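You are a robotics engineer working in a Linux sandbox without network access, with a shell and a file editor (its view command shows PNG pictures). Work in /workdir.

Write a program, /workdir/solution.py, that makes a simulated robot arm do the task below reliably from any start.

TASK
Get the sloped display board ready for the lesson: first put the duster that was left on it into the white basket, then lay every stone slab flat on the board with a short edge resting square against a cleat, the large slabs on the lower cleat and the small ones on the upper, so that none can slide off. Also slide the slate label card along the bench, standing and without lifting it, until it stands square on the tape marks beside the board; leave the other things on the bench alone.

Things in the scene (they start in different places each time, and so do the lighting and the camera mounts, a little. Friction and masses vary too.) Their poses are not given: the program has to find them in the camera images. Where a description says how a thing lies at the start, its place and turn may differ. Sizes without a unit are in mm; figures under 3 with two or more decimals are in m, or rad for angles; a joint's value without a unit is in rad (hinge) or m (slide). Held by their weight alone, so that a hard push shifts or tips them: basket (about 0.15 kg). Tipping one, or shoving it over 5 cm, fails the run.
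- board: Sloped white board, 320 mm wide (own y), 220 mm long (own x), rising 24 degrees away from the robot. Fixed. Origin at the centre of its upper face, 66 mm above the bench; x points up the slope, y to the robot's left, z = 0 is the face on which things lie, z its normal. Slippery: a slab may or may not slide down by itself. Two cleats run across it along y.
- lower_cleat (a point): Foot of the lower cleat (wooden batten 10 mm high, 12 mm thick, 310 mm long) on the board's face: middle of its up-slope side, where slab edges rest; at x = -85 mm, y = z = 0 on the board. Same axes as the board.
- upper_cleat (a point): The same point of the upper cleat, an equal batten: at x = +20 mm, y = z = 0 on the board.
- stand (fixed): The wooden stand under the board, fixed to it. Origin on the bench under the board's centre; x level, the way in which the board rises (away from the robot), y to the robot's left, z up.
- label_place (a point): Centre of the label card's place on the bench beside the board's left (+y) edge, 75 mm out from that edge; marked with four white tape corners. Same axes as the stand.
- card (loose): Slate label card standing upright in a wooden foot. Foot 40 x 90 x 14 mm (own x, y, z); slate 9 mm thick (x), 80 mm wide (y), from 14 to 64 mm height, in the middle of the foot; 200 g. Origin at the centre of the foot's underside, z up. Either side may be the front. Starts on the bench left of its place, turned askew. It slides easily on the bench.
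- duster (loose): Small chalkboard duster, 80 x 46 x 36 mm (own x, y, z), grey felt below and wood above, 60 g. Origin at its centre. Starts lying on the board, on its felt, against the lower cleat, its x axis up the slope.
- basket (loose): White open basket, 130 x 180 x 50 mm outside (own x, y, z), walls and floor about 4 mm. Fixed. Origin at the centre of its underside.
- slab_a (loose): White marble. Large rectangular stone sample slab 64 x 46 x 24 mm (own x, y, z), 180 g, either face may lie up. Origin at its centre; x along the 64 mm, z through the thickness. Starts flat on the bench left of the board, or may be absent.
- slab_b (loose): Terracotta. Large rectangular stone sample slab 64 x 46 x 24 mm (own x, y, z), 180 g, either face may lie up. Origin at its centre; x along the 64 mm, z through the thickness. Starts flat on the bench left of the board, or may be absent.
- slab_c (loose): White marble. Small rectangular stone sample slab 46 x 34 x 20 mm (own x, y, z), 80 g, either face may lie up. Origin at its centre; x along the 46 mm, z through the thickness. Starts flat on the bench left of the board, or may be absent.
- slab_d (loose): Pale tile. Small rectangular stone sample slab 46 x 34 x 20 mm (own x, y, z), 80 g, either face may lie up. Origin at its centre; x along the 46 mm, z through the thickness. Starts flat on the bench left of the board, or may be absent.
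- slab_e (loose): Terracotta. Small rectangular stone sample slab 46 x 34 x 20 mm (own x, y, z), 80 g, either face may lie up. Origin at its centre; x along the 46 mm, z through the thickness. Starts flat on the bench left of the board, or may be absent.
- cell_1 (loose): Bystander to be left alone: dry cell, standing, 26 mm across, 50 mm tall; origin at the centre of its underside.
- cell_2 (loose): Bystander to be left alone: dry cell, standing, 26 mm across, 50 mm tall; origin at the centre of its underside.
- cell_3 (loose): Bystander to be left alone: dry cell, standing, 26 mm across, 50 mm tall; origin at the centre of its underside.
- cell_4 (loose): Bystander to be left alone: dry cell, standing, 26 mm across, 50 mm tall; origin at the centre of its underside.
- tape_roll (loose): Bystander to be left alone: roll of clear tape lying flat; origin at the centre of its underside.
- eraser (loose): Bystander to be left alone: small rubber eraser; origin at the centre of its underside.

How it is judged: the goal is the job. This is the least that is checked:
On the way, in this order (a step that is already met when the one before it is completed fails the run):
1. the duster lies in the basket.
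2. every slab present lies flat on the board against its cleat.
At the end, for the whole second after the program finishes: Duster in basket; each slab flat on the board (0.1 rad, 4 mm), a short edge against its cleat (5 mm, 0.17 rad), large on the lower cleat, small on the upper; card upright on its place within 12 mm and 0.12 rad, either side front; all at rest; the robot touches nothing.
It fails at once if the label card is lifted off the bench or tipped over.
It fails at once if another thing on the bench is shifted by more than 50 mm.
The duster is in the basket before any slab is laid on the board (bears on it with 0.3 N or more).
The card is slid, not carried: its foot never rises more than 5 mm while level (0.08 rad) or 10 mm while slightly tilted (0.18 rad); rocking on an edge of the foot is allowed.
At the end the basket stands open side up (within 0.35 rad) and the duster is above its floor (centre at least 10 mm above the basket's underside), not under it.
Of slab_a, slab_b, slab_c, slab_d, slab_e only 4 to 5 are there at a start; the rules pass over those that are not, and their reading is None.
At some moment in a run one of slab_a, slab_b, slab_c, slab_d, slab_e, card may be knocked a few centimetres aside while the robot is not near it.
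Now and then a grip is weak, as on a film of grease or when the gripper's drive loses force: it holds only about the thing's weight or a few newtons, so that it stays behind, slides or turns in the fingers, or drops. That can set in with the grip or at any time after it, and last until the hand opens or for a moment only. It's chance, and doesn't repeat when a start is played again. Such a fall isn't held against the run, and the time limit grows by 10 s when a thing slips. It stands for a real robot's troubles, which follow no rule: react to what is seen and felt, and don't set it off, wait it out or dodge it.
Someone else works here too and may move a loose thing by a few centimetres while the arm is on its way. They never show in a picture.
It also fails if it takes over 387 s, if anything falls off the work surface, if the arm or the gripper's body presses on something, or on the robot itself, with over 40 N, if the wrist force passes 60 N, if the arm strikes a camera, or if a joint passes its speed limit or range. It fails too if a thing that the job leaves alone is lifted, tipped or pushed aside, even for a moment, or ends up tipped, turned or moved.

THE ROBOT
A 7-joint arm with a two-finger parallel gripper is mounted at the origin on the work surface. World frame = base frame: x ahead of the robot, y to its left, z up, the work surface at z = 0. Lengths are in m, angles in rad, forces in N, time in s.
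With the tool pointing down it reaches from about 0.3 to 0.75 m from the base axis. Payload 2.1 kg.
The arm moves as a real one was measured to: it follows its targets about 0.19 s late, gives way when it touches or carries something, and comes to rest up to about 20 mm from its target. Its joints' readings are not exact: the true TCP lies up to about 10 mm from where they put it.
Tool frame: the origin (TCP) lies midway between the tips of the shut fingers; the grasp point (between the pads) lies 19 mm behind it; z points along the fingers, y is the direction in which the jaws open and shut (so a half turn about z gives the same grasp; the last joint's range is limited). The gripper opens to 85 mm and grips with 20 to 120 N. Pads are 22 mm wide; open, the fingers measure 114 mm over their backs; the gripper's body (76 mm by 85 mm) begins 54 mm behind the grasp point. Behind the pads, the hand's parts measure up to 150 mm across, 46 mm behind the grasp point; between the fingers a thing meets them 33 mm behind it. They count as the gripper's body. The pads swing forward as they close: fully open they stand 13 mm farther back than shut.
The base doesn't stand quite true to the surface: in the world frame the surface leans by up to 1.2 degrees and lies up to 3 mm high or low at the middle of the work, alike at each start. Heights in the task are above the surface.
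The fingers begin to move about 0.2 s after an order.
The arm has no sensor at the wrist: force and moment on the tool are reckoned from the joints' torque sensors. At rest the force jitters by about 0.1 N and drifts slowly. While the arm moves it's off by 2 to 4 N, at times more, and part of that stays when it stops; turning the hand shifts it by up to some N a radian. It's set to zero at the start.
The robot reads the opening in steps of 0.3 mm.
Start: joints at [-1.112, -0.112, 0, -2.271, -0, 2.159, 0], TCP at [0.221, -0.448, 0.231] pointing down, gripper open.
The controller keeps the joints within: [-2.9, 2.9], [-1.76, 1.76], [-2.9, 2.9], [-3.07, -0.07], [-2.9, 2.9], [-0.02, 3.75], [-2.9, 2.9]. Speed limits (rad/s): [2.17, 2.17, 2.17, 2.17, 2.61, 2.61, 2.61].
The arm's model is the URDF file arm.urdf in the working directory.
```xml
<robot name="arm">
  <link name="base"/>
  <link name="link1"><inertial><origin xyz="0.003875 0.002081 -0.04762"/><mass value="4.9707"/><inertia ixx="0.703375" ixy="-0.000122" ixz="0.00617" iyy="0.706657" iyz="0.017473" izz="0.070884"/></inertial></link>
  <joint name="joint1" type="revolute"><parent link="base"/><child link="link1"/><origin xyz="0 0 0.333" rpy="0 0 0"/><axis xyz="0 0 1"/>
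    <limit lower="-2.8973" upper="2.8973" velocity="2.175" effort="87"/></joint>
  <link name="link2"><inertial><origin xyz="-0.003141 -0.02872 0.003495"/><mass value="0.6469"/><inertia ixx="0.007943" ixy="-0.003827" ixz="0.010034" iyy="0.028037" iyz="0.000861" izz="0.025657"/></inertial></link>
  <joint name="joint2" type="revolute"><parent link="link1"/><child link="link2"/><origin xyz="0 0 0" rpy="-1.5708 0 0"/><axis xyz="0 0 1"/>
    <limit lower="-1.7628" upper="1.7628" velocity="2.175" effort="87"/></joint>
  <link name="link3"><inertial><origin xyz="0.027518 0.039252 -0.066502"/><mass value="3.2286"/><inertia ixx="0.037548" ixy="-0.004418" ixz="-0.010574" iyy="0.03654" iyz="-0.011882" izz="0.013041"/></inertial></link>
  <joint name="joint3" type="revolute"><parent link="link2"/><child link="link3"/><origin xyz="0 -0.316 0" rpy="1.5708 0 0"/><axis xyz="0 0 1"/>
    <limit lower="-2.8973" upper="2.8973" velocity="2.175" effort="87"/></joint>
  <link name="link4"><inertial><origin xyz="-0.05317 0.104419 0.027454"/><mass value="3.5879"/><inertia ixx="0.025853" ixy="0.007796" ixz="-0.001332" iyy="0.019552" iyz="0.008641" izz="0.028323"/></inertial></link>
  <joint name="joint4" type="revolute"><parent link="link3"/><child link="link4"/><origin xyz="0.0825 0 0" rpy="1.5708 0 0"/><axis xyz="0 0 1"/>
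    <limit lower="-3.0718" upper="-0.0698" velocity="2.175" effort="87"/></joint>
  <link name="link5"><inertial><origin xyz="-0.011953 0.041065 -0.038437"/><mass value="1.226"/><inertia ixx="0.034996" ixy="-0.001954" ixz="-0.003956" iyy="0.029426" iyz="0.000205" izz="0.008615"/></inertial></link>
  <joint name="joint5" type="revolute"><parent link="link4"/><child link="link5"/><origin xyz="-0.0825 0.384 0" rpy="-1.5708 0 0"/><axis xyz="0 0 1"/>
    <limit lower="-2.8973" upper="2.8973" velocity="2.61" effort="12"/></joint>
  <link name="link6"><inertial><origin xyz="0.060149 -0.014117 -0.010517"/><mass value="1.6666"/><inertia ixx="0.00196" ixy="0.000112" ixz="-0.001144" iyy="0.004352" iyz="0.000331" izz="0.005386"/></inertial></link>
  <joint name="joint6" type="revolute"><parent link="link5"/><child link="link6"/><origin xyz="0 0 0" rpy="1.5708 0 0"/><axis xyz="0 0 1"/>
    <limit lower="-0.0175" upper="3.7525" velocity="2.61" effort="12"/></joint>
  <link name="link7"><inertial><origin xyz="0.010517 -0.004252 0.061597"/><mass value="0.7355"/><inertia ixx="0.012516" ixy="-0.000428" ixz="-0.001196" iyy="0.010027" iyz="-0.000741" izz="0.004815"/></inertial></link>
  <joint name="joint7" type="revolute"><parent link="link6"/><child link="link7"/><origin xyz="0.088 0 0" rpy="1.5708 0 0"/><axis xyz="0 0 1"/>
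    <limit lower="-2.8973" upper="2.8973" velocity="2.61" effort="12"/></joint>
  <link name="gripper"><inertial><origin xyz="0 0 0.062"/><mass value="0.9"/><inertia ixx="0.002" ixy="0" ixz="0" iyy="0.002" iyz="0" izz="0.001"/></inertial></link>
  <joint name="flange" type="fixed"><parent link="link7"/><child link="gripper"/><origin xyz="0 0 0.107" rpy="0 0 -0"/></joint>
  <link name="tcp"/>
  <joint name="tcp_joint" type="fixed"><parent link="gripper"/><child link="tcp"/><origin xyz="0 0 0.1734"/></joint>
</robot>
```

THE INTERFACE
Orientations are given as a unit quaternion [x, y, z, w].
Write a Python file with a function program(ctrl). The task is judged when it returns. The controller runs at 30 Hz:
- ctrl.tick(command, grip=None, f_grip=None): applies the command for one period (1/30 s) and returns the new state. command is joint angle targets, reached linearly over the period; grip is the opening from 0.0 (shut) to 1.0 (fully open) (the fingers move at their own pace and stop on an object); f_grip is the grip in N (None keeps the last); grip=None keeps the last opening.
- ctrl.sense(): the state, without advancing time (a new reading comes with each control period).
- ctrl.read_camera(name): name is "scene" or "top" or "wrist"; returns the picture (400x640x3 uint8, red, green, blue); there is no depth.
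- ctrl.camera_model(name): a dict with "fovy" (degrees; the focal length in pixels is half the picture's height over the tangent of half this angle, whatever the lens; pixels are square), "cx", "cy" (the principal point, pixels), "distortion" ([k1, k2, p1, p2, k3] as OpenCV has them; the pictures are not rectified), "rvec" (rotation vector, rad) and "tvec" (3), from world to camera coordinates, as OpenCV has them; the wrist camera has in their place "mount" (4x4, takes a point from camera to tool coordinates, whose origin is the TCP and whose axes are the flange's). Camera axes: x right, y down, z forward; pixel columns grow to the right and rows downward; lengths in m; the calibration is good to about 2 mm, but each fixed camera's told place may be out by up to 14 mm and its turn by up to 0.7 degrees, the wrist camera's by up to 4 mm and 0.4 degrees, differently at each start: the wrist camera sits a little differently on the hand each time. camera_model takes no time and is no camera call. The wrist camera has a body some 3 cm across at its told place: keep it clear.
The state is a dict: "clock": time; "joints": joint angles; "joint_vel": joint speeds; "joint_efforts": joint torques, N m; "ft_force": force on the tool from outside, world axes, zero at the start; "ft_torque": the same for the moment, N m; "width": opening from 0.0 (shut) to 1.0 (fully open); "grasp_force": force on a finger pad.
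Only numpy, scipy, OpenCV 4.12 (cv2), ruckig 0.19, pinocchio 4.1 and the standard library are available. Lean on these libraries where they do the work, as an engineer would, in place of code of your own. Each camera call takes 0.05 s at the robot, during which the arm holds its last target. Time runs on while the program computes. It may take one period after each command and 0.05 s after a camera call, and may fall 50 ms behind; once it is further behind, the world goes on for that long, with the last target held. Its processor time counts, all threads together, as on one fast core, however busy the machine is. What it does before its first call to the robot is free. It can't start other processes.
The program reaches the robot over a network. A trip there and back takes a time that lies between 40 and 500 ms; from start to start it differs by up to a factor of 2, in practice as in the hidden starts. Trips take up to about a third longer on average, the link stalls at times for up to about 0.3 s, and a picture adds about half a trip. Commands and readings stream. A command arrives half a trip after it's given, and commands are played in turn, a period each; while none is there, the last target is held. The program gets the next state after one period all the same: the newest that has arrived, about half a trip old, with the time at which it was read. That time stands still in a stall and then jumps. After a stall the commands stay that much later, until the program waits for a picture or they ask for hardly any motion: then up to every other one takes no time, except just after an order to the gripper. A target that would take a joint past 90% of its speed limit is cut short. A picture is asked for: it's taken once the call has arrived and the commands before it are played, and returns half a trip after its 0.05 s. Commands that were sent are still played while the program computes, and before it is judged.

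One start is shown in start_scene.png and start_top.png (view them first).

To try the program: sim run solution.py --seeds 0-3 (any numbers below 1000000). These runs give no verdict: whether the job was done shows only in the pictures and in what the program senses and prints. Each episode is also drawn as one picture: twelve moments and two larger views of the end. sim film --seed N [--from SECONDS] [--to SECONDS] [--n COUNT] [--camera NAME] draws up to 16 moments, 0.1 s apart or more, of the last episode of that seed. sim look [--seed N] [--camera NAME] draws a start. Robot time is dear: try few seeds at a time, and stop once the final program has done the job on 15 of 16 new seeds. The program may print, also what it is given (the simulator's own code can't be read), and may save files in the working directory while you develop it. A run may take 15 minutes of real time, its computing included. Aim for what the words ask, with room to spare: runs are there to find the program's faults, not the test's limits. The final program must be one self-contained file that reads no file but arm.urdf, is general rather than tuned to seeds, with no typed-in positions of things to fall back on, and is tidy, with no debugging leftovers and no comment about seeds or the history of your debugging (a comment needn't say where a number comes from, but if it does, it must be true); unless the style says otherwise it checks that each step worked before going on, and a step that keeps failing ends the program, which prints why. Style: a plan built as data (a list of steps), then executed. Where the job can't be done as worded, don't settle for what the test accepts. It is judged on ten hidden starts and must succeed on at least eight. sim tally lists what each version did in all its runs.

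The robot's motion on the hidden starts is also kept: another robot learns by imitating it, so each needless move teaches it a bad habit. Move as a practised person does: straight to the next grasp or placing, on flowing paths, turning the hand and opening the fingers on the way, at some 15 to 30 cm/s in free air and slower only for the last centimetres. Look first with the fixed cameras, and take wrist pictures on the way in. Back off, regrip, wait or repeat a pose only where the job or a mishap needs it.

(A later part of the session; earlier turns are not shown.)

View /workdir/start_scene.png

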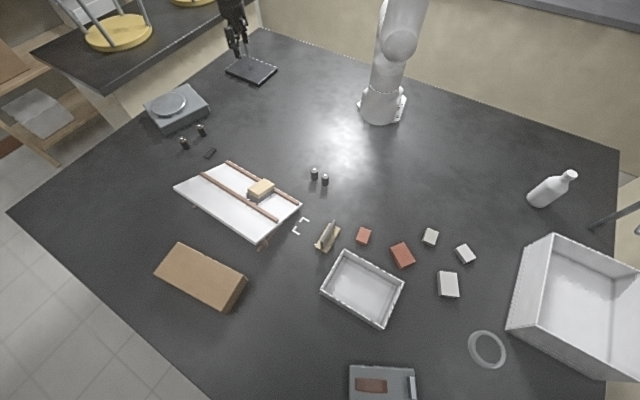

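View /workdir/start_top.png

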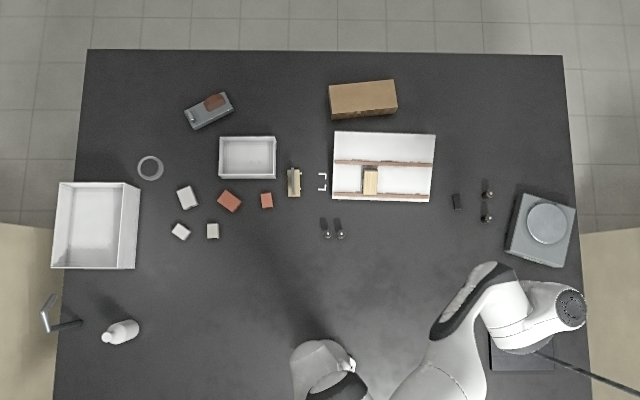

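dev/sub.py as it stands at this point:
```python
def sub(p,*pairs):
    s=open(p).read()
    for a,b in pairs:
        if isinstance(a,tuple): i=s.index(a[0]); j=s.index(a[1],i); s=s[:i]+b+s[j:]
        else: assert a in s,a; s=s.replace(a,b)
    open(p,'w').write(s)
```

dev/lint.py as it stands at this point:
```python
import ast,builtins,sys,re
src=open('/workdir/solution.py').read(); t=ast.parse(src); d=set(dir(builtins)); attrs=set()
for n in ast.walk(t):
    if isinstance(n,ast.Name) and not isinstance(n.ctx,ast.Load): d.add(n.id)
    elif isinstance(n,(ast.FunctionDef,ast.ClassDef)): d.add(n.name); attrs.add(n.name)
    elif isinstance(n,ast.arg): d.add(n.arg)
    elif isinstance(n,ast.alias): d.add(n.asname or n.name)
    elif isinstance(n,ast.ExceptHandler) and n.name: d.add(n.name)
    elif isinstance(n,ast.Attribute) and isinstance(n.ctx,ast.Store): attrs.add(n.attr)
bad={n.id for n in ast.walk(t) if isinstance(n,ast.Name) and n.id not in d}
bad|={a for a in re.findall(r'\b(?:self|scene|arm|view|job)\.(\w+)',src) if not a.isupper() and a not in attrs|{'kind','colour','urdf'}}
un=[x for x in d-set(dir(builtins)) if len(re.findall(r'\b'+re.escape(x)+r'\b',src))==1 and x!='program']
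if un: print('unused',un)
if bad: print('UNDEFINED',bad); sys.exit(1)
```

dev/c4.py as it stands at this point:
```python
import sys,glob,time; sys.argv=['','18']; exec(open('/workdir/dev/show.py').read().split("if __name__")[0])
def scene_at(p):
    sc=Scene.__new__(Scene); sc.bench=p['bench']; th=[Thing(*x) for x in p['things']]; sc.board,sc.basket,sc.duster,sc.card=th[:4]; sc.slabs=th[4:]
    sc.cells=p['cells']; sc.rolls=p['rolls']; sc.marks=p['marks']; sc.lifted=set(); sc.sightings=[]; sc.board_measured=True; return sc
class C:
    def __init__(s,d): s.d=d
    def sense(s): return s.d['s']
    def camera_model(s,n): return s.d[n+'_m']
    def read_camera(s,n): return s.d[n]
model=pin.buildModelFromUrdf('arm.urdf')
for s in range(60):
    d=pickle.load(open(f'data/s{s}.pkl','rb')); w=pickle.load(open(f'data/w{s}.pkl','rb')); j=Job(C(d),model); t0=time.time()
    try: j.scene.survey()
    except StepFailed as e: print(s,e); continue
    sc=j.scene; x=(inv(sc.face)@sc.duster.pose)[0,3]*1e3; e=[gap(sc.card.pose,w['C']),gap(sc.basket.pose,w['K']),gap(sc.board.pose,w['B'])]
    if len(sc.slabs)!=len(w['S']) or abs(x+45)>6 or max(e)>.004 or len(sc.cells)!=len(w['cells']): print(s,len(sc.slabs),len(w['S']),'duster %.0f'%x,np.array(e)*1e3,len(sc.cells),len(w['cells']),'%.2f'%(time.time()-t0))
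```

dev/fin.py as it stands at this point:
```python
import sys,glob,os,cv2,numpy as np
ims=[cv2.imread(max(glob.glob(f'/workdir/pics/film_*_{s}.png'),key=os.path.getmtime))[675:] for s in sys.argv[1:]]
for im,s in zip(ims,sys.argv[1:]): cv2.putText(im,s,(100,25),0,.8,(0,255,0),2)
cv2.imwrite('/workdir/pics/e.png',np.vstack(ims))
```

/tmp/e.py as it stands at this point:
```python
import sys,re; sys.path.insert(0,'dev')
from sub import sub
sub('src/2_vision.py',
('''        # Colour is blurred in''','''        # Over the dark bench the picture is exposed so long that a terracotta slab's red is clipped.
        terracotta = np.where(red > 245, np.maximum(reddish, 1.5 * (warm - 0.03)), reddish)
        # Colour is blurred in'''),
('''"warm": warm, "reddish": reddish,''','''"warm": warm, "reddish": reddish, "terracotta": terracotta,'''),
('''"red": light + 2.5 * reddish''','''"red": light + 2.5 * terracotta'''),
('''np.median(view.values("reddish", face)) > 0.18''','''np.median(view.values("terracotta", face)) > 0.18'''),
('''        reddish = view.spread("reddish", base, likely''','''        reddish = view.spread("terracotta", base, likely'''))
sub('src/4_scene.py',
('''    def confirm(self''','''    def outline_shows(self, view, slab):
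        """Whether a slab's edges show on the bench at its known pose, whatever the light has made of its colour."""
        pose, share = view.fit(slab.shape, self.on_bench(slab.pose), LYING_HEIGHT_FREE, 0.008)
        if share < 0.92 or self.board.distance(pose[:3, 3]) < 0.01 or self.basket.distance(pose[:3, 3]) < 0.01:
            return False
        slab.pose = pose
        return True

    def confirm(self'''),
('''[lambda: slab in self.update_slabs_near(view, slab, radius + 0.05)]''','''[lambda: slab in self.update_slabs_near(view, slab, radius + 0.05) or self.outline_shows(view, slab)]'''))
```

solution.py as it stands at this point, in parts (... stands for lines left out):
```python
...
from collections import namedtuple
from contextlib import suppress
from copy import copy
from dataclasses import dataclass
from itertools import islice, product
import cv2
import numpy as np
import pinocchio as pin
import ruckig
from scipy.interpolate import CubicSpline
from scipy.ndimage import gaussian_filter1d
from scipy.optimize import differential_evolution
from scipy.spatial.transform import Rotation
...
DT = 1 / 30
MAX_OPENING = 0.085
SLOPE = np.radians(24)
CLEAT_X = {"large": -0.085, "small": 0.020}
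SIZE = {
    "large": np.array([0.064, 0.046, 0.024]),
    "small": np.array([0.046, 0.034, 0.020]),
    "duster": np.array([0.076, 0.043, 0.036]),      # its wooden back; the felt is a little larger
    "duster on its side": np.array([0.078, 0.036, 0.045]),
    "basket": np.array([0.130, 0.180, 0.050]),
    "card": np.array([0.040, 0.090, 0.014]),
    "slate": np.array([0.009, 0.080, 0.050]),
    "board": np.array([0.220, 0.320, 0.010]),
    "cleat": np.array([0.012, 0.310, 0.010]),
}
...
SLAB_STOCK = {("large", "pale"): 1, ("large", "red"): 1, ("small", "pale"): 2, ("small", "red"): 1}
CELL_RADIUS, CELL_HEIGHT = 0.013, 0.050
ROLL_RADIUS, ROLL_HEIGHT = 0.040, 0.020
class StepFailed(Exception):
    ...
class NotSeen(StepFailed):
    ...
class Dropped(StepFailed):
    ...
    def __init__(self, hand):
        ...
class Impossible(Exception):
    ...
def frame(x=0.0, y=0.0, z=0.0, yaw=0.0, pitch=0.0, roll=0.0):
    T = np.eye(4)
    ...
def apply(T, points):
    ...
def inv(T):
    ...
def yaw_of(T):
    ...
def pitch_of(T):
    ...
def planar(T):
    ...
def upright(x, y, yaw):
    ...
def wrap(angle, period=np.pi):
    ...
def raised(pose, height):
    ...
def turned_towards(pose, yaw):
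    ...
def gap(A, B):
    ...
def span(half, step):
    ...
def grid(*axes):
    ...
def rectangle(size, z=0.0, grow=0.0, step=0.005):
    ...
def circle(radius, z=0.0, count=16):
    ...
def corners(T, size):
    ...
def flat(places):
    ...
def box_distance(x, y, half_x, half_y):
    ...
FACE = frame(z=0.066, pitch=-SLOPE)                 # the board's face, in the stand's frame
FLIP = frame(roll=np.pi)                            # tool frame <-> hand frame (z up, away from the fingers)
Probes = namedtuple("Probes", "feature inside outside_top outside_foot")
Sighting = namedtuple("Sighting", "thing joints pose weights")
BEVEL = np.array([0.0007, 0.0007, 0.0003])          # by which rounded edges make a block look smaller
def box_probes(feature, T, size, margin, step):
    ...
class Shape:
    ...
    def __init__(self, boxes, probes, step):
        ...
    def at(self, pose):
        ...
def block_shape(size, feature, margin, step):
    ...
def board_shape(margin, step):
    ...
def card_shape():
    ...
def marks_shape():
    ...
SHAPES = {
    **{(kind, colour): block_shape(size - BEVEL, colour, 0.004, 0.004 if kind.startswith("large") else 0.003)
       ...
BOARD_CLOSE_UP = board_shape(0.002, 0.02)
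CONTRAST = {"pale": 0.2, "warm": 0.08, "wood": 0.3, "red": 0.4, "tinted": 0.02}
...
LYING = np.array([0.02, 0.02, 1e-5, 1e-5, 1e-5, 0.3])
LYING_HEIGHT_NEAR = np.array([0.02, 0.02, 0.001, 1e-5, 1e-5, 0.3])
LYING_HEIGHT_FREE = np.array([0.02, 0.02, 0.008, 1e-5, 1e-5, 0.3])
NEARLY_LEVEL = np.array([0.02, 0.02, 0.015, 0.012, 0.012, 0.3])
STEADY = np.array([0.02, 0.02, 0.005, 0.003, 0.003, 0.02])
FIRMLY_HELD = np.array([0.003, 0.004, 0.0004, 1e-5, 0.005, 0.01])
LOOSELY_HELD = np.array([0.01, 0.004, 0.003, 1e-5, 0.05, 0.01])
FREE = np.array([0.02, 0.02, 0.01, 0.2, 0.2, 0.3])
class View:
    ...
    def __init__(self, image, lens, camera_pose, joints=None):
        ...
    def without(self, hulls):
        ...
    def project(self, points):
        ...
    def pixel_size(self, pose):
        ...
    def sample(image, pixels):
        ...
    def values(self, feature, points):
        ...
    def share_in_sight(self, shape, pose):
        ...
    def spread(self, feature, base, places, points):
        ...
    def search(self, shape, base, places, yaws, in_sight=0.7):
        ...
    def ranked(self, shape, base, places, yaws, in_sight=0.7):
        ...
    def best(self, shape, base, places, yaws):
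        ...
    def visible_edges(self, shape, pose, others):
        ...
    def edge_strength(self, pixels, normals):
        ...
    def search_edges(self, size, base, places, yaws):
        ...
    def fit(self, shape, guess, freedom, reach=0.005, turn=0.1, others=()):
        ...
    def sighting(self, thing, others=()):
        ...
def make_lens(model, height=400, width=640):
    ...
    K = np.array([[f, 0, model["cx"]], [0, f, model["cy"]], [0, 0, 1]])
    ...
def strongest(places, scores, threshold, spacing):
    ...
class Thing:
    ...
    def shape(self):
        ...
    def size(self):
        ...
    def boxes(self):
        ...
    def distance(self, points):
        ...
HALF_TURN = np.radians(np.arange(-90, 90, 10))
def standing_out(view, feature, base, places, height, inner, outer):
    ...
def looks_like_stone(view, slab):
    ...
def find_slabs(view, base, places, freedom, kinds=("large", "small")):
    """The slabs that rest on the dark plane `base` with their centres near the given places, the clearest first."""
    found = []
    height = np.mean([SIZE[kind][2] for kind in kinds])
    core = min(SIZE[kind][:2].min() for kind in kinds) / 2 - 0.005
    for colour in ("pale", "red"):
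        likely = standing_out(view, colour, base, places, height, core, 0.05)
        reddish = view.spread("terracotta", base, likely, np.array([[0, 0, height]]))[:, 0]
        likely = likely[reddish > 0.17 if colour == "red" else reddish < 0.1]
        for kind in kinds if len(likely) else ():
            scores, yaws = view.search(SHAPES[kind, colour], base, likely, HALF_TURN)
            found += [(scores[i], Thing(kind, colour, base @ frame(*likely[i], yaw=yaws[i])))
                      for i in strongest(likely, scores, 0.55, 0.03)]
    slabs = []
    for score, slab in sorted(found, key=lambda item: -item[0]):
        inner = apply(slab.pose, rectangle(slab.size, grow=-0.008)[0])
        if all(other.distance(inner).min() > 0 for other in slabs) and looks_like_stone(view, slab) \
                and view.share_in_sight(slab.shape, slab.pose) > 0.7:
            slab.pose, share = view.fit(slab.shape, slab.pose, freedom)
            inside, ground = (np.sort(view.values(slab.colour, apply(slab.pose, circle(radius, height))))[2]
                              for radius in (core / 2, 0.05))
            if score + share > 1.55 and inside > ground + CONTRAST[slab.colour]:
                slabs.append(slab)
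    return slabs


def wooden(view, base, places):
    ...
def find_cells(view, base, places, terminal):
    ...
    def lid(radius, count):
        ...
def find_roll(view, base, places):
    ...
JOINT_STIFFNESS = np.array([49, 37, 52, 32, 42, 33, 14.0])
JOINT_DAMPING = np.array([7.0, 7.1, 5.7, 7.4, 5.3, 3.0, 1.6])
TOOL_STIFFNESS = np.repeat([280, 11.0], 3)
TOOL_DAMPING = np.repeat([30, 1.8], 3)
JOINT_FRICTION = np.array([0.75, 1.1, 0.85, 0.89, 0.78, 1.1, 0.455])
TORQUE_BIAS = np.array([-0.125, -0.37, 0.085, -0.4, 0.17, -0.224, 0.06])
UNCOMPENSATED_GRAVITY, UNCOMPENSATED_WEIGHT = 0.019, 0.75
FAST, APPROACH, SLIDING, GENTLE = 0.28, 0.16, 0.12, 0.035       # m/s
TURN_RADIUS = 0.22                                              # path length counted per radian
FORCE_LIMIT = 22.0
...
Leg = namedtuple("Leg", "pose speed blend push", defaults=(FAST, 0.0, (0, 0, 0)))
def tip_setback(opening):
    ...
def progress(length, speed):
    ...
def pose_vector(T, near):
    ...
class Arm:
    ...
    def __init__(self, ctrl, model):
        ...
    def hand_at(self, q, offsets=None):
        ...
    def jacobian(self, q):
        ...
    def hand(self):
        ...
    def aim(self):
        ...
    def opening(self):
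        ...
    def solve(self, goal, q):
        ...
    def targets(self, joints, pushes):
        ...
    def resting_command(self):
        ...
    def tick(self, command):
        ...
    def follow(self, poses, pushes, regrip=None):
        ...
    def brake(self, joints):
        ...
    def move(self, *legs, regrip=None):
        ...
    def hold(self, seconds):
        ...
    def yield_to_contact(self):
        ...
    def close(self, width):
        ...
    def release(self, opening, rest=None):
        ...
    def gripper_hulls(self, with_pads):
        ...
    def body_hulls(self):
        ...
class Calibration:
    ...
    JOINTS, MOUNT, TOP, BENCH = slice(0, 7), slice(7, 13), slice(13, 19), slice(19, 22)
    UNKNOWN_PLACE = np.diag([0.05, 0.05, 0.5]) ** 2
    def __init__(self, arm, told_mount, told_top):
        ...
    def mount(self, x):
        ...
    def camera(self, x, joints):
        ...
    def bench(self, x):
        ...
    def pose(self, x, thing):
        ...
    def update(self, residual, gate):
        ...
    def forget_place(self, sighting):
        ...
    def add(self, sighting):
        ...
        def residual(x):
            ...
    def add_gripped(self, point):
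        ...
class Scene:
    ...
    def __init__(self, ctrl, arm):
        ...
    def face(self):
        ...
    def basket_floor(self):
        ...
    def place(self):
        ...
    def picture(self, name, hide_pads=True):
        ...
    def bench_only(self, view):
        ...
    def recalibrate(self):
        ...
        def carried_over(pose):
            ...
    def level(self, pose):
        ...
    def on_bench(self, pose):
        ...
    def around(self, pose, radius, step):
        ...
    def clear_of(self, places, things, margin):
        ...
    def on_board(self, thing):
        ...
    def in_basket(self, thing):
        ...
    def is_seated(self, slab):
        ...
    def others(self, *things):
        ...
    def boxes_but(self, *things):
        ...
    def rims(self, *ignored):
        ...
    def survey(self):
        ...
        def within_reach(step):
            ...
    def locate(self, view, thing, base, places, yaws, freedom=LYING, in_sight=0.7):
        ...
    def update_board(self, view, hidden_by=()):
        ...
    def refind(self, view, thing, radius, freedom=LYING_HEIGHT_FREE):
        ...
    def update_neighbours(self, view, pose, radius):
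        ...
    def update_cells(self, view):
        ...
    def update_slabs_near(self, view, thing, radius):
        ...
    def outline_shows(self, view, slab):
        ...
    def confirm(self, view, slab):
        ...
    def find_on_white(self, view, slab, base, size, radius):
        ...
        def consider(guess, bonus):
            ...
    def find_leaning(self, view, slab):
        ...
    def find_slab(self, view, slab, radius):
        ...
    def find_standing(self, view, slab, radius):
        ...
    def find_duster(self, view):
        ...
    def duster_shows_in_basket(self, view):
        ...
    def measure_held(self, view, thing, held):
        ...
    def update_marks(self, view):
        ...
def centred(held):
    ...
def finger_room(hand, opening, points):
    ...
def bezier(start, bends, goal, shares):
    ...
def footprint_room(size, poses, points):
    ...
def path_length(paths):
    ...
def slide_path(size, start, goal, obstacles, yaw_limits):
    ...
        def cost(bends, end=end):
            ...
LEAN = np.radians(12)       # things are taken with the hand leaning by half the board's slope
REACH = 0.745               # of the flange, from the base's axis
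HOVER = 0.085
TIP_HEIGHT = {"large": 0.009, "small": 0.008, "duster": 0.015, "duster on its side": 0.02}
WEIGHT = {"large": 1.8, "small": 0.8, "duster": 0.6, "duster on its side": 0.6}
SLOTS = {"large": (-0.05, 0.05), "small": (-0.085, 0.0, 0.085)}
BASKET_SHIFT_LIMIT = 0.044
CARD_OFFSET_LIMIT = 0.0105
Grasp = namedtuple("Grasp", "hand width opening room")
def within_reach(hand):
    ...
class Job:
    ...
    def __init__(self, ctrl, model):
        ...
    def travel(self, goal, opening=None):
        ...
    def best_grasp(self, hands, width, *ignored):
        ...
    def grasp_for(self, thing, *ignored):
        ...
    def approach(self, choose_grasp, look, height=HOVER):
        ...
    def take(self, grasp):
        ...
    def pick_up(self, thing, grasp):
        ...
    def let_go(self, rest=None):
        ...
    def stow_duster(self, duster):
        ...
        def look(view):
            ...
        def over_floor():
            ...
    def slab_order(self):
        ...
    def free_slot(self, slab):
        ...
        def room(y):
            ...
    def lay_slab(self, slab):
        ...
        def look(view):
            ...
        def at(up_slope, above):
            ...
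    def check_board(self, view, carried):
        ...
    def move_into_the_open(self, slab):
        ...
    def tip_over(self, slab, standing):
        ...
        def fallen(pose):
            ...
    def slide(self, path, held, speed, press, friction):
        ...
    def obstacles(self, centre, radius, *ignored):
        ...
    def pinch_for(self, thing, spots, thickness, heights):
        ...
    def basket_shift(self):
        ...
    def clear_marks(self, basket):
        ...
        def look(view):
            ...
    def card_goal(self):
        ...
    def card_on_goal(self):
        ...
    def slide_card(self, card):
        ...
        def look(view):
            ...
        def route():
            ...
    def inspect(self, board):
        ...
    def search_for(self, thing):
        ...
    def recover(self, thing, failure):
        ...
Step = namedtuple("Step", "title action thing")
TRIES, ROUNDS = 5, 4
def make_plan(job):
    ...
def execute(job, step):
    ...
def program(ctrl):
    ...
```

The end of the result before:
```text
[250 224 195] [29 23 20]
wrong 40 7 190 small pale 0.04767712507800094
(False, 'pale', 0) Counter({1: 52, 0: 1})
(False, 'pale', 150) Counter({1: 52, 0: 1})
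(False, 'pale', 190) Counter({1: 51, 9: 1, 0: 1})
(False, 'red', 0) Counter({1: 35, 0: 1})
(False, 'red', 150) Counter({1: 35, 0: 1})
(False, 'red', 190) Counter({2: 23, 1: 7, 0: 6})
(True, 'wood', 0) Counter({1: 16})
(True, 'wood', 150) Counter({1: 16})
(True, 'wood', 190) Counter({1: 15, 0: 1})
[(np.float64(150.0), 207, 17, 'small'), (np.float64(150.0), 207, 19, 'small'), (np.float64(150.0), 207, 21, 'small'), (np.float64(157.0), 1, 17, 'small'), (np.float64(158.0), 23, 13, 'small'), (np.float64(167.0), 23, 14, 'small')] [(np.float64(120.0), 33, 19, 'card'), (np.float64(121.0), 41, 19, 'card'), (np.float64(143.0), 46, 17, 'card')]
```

```bash
cd /workdir; cat > /tmp/e.py <<'E'
import sys,re; sys.path.insert(0,'dev')
from sub import sub
sub('src/2_vision.py',("red > 245","red > 235"),
('''        reddish = view.spread("terracotta", base, likely, np.array([[0, 0, height]]))[:, 0]
        likely = likely[reddish > 0.17 if colour == "red" else reddish < 0.1]''',
'''        is_red = view.spread("terracotta", base, likely, np.array([[0, 0, height]]))[:, 0] > 0.17
        likely = likely[is_red == (colour == "red")]'''))
E
python3 /tmp/e.py; cat src/[1-5]_*.py > solution.py; python3 dev/lint.py; python3 dev/c4.py | awk '$2!=$3'; python3 dev/c3.py; sim run solution.py --seeds 207 2>&1 | sed 's/peaks (forces.*limit)//' | grep -v drawn
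```

```text
[250 224 195] [29 23 20]
wrong 40 7 190 small pale 0.04767712507800094
(False, 'pale', 0) Counter({1: 52, 0: 1})
(False, 'pale', 150) Counter({1: 52, 0: 1})
(False, 'pale', 190) Counter({1: 51, 9: 1, 0: 1})
(False, 'red', 0) Counter({1: 35, 0: 1})
(False, 'red', 150) Counter({1: 35, 0: 1})
(False, 'red', 190) Counter({2: 23, 1: 7, 0: 6})
(True, 'wood', 0) Counter({1: 16})
(True, 'wood', 150) Counter({1: 16})
(True, 'wood', 190) Counter({1: 15, 0: 1})
[(np.float64(150.0), 207, 17, 'small'), (np.float64(150.0), 207, 19, 'small'), (np.float64(150.0), 207, 21, 'small'), (np.float64(157.0), 1, 17, 'small'), (np.float64(158.0), 23, 13, 'small'), (np.float64(167.0), 23, 14, 'small')] [(np.float64(120.0), 33, 19, 'card'), (np.float64(121.0), 41, 19, 'card'), (np.float64(143.0), 46, 17, 'card')]
seed 207: ran (63.26 s, 0.8 s of it while the program computed)
  : {'wrist_N': 14.75, 'joint_speed': 0.55}; upsets: ['basket was moved 16 mm at 7.1 s', 'slab_e knocked at 43.1 s']
  printed:
    Trying to lay a small red slab: the slab is not in sight.
    Stopped: something that has to stay where it is stands on the tape marks.
1 run
```

```bash
cd /workdir; md5sum solution.py; sim run solution.py --seeds 300-303 2>&1 | sed 's/peaks (forces.*limit)//' | grep -v drawn; python3 dev/fin.py 300 301 302 303
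```

View /workdir/pics/e.png

```text
84b360dd99f39a26ae568b3aef2eacaf  solution.py
seed 300: ran (71.88 s, 1.47 s of it while the program computed)
  : {'wrist_N': 18.15, 'joint_speed': 0.54}; upsets: ['basket was moved 15 mm at 7.7 s']
  printed:
    The board is ready.
seed 301: ran (78.34 s, 1.3 s of it while the program computed)
  : {'wrist_N': 14.33, 'joint_speed': 0.57}; upsets: ['basket was moved 23 mm at 7.6 s']
  printed:
    The board is ready.
seed 302: ran (94.74 s, 1.8 s of it while the program computed)
  : {'wrist_N': 13.7, 'joint_speed': 0.56}; upsets: ['basket was moved 35 mm at 7.8 s']
  printed:
    The board is ready.
seed 303: ran (80.68 s, 1.0 s of it while the program computed)
  : {'wrist_N': 15.79, 'joint_speed': 0.47}; upsets: ['slab_e knocked at 51.6 s']
  printed:
    Trying to lay a small pale slab: the slab does not show against its cleat.
    The board is ready.
4 run
```

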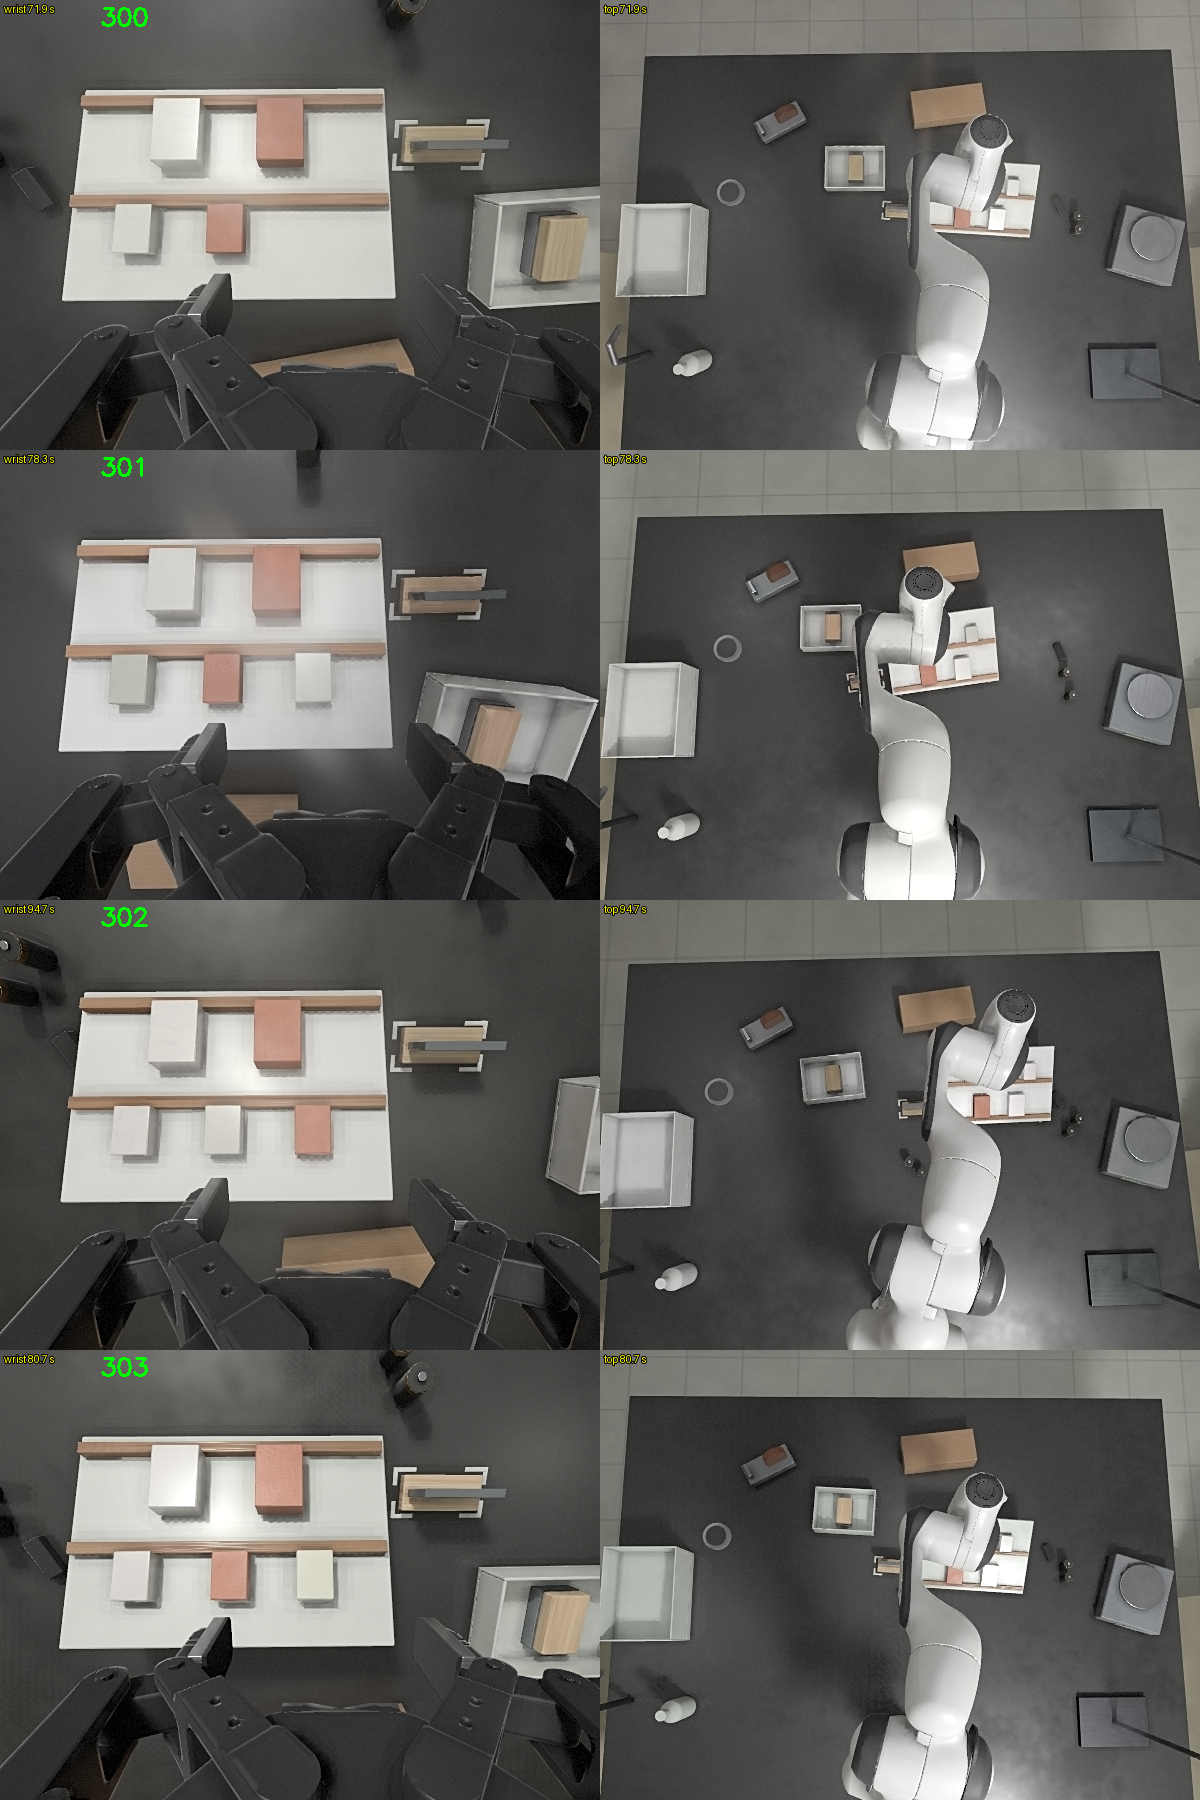

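```bash
cd /workdir; sim run solution.py --seeds 304-307 2>&1 | sed 's/peaks (forces.*limit)//' | grep -v drawn; python3 dev/fin.py 304 305 306 307
```

View /workdir/pics/e.png

```text
seed 304: ran (71.6 s, 1.21 s of it while the program computed)
  : {'wrist_N': 13.91, 'joint_speed': 0.54}
  printed:
    The board is ready.
seed 305: ran (86.9 s, 1.38 s of it while the program computed)
  : {'wrist_N': 13.59, 'joint_speed': 0.49}; upsets: ['basket was moved 32 mm at 4.5 s', 'slab_b knocked at 22.8 s']
  printed:
    The basket stood on the tape marks; slid it 33 mm aside.
    The board is ready.
seed 306: ran (71.58 s, 1.13 s of it while the program computed)
  : {'wrist_N': 11.11, 'joint_speed': 0.47}; upsets: ['basket was moved 31 mm at 7.7 s']
  printed:
    The board is ready.
seed 307: ran (81.44 s, 1.21 s of it while the program computed)
  : {'wrist_N': 16.07, 'joint_speed': 0.56}
  printed:
    The board is ready.
4 run
```

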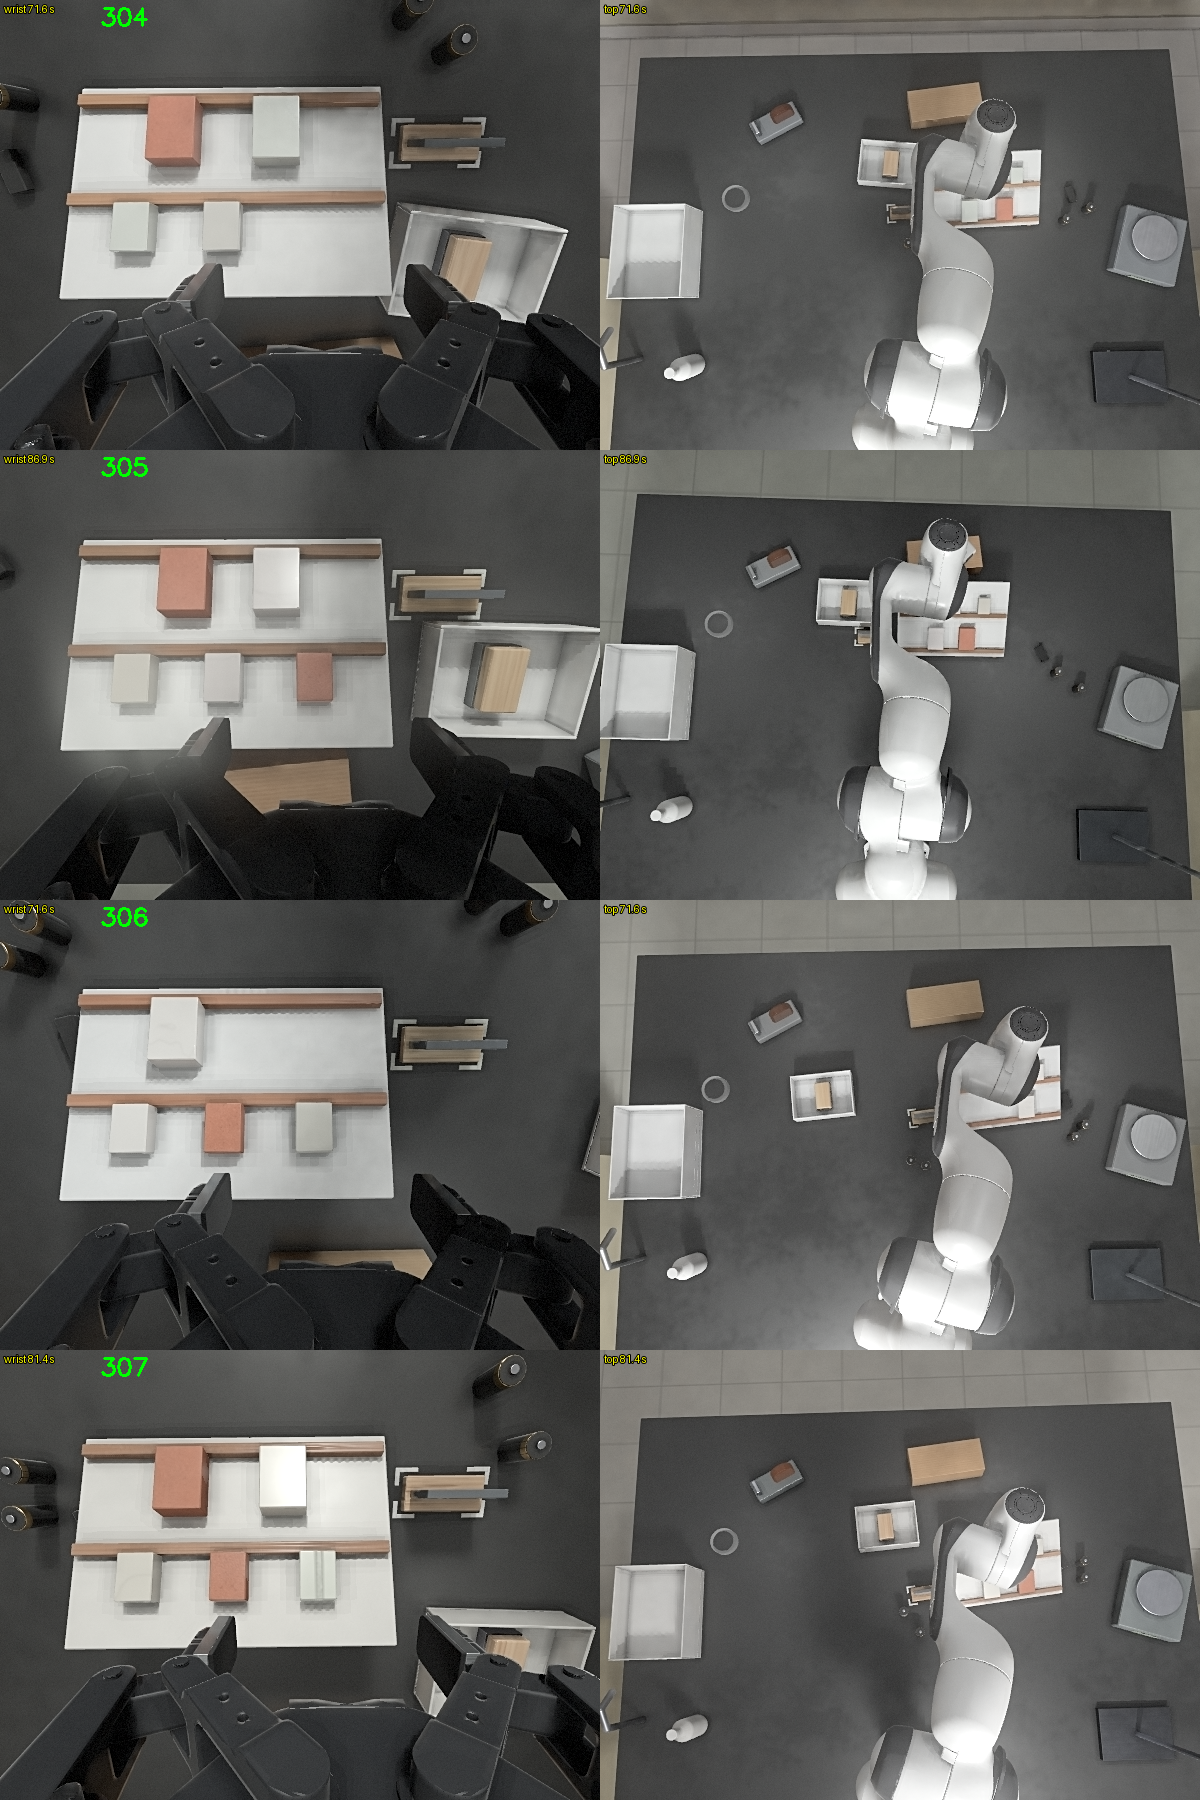

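```bash
cd /workdir; sim run solution.py --seeds 308-311 2>&1 | sed 's/peaks (forces.*limit)//' | grep -v drawn; python3 dev/fin.py 308 309 310 311
```

View /workdir/pics/e.png

```text
seed 308: ran (80.73 s, 1.43 s of it while the program computed)
  : {'wrist_N': 13.71, 'joint_speed': 0.56}; upsets: ['basket was moved 21 mm at 7.3 s', 'slab_b knocked at 45.9 s']
  printed:
    Trying to lay a large pale slab: it slipped out of the fingers.
    Trying to lay a small pale slab: the slab does not show against its cleat.
    The board is ready.
seed 309: ran (84.55 s, 1.11 s of it while the program computed)
  : {'wrist_N': 15.1, 'joint_speed': 0.57}; upsets: ['slab_b knocked at 46.6 s']
  printed:
    Trying to lay a small pale slab: the slab does not show against its cleat.
    Trying to lay a small red slab: the hand met resistance.
    The board is ready.
seed 310: ran (74.8 s, 1.57 s of it while the program computed)
  : {'wrist_N': 13.06, 'joint_speed': 0.55}
  printed:
    The board is ready.
seed 311: ran (79.28 s, 1.39 s of it while the program computed)
  : {'wrist_N': 16.1, 'joint_speed': 0.53}; upsets: ['slab_c knocked at 32.8 s']
  printed:
    The board is ready.
4 run
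```

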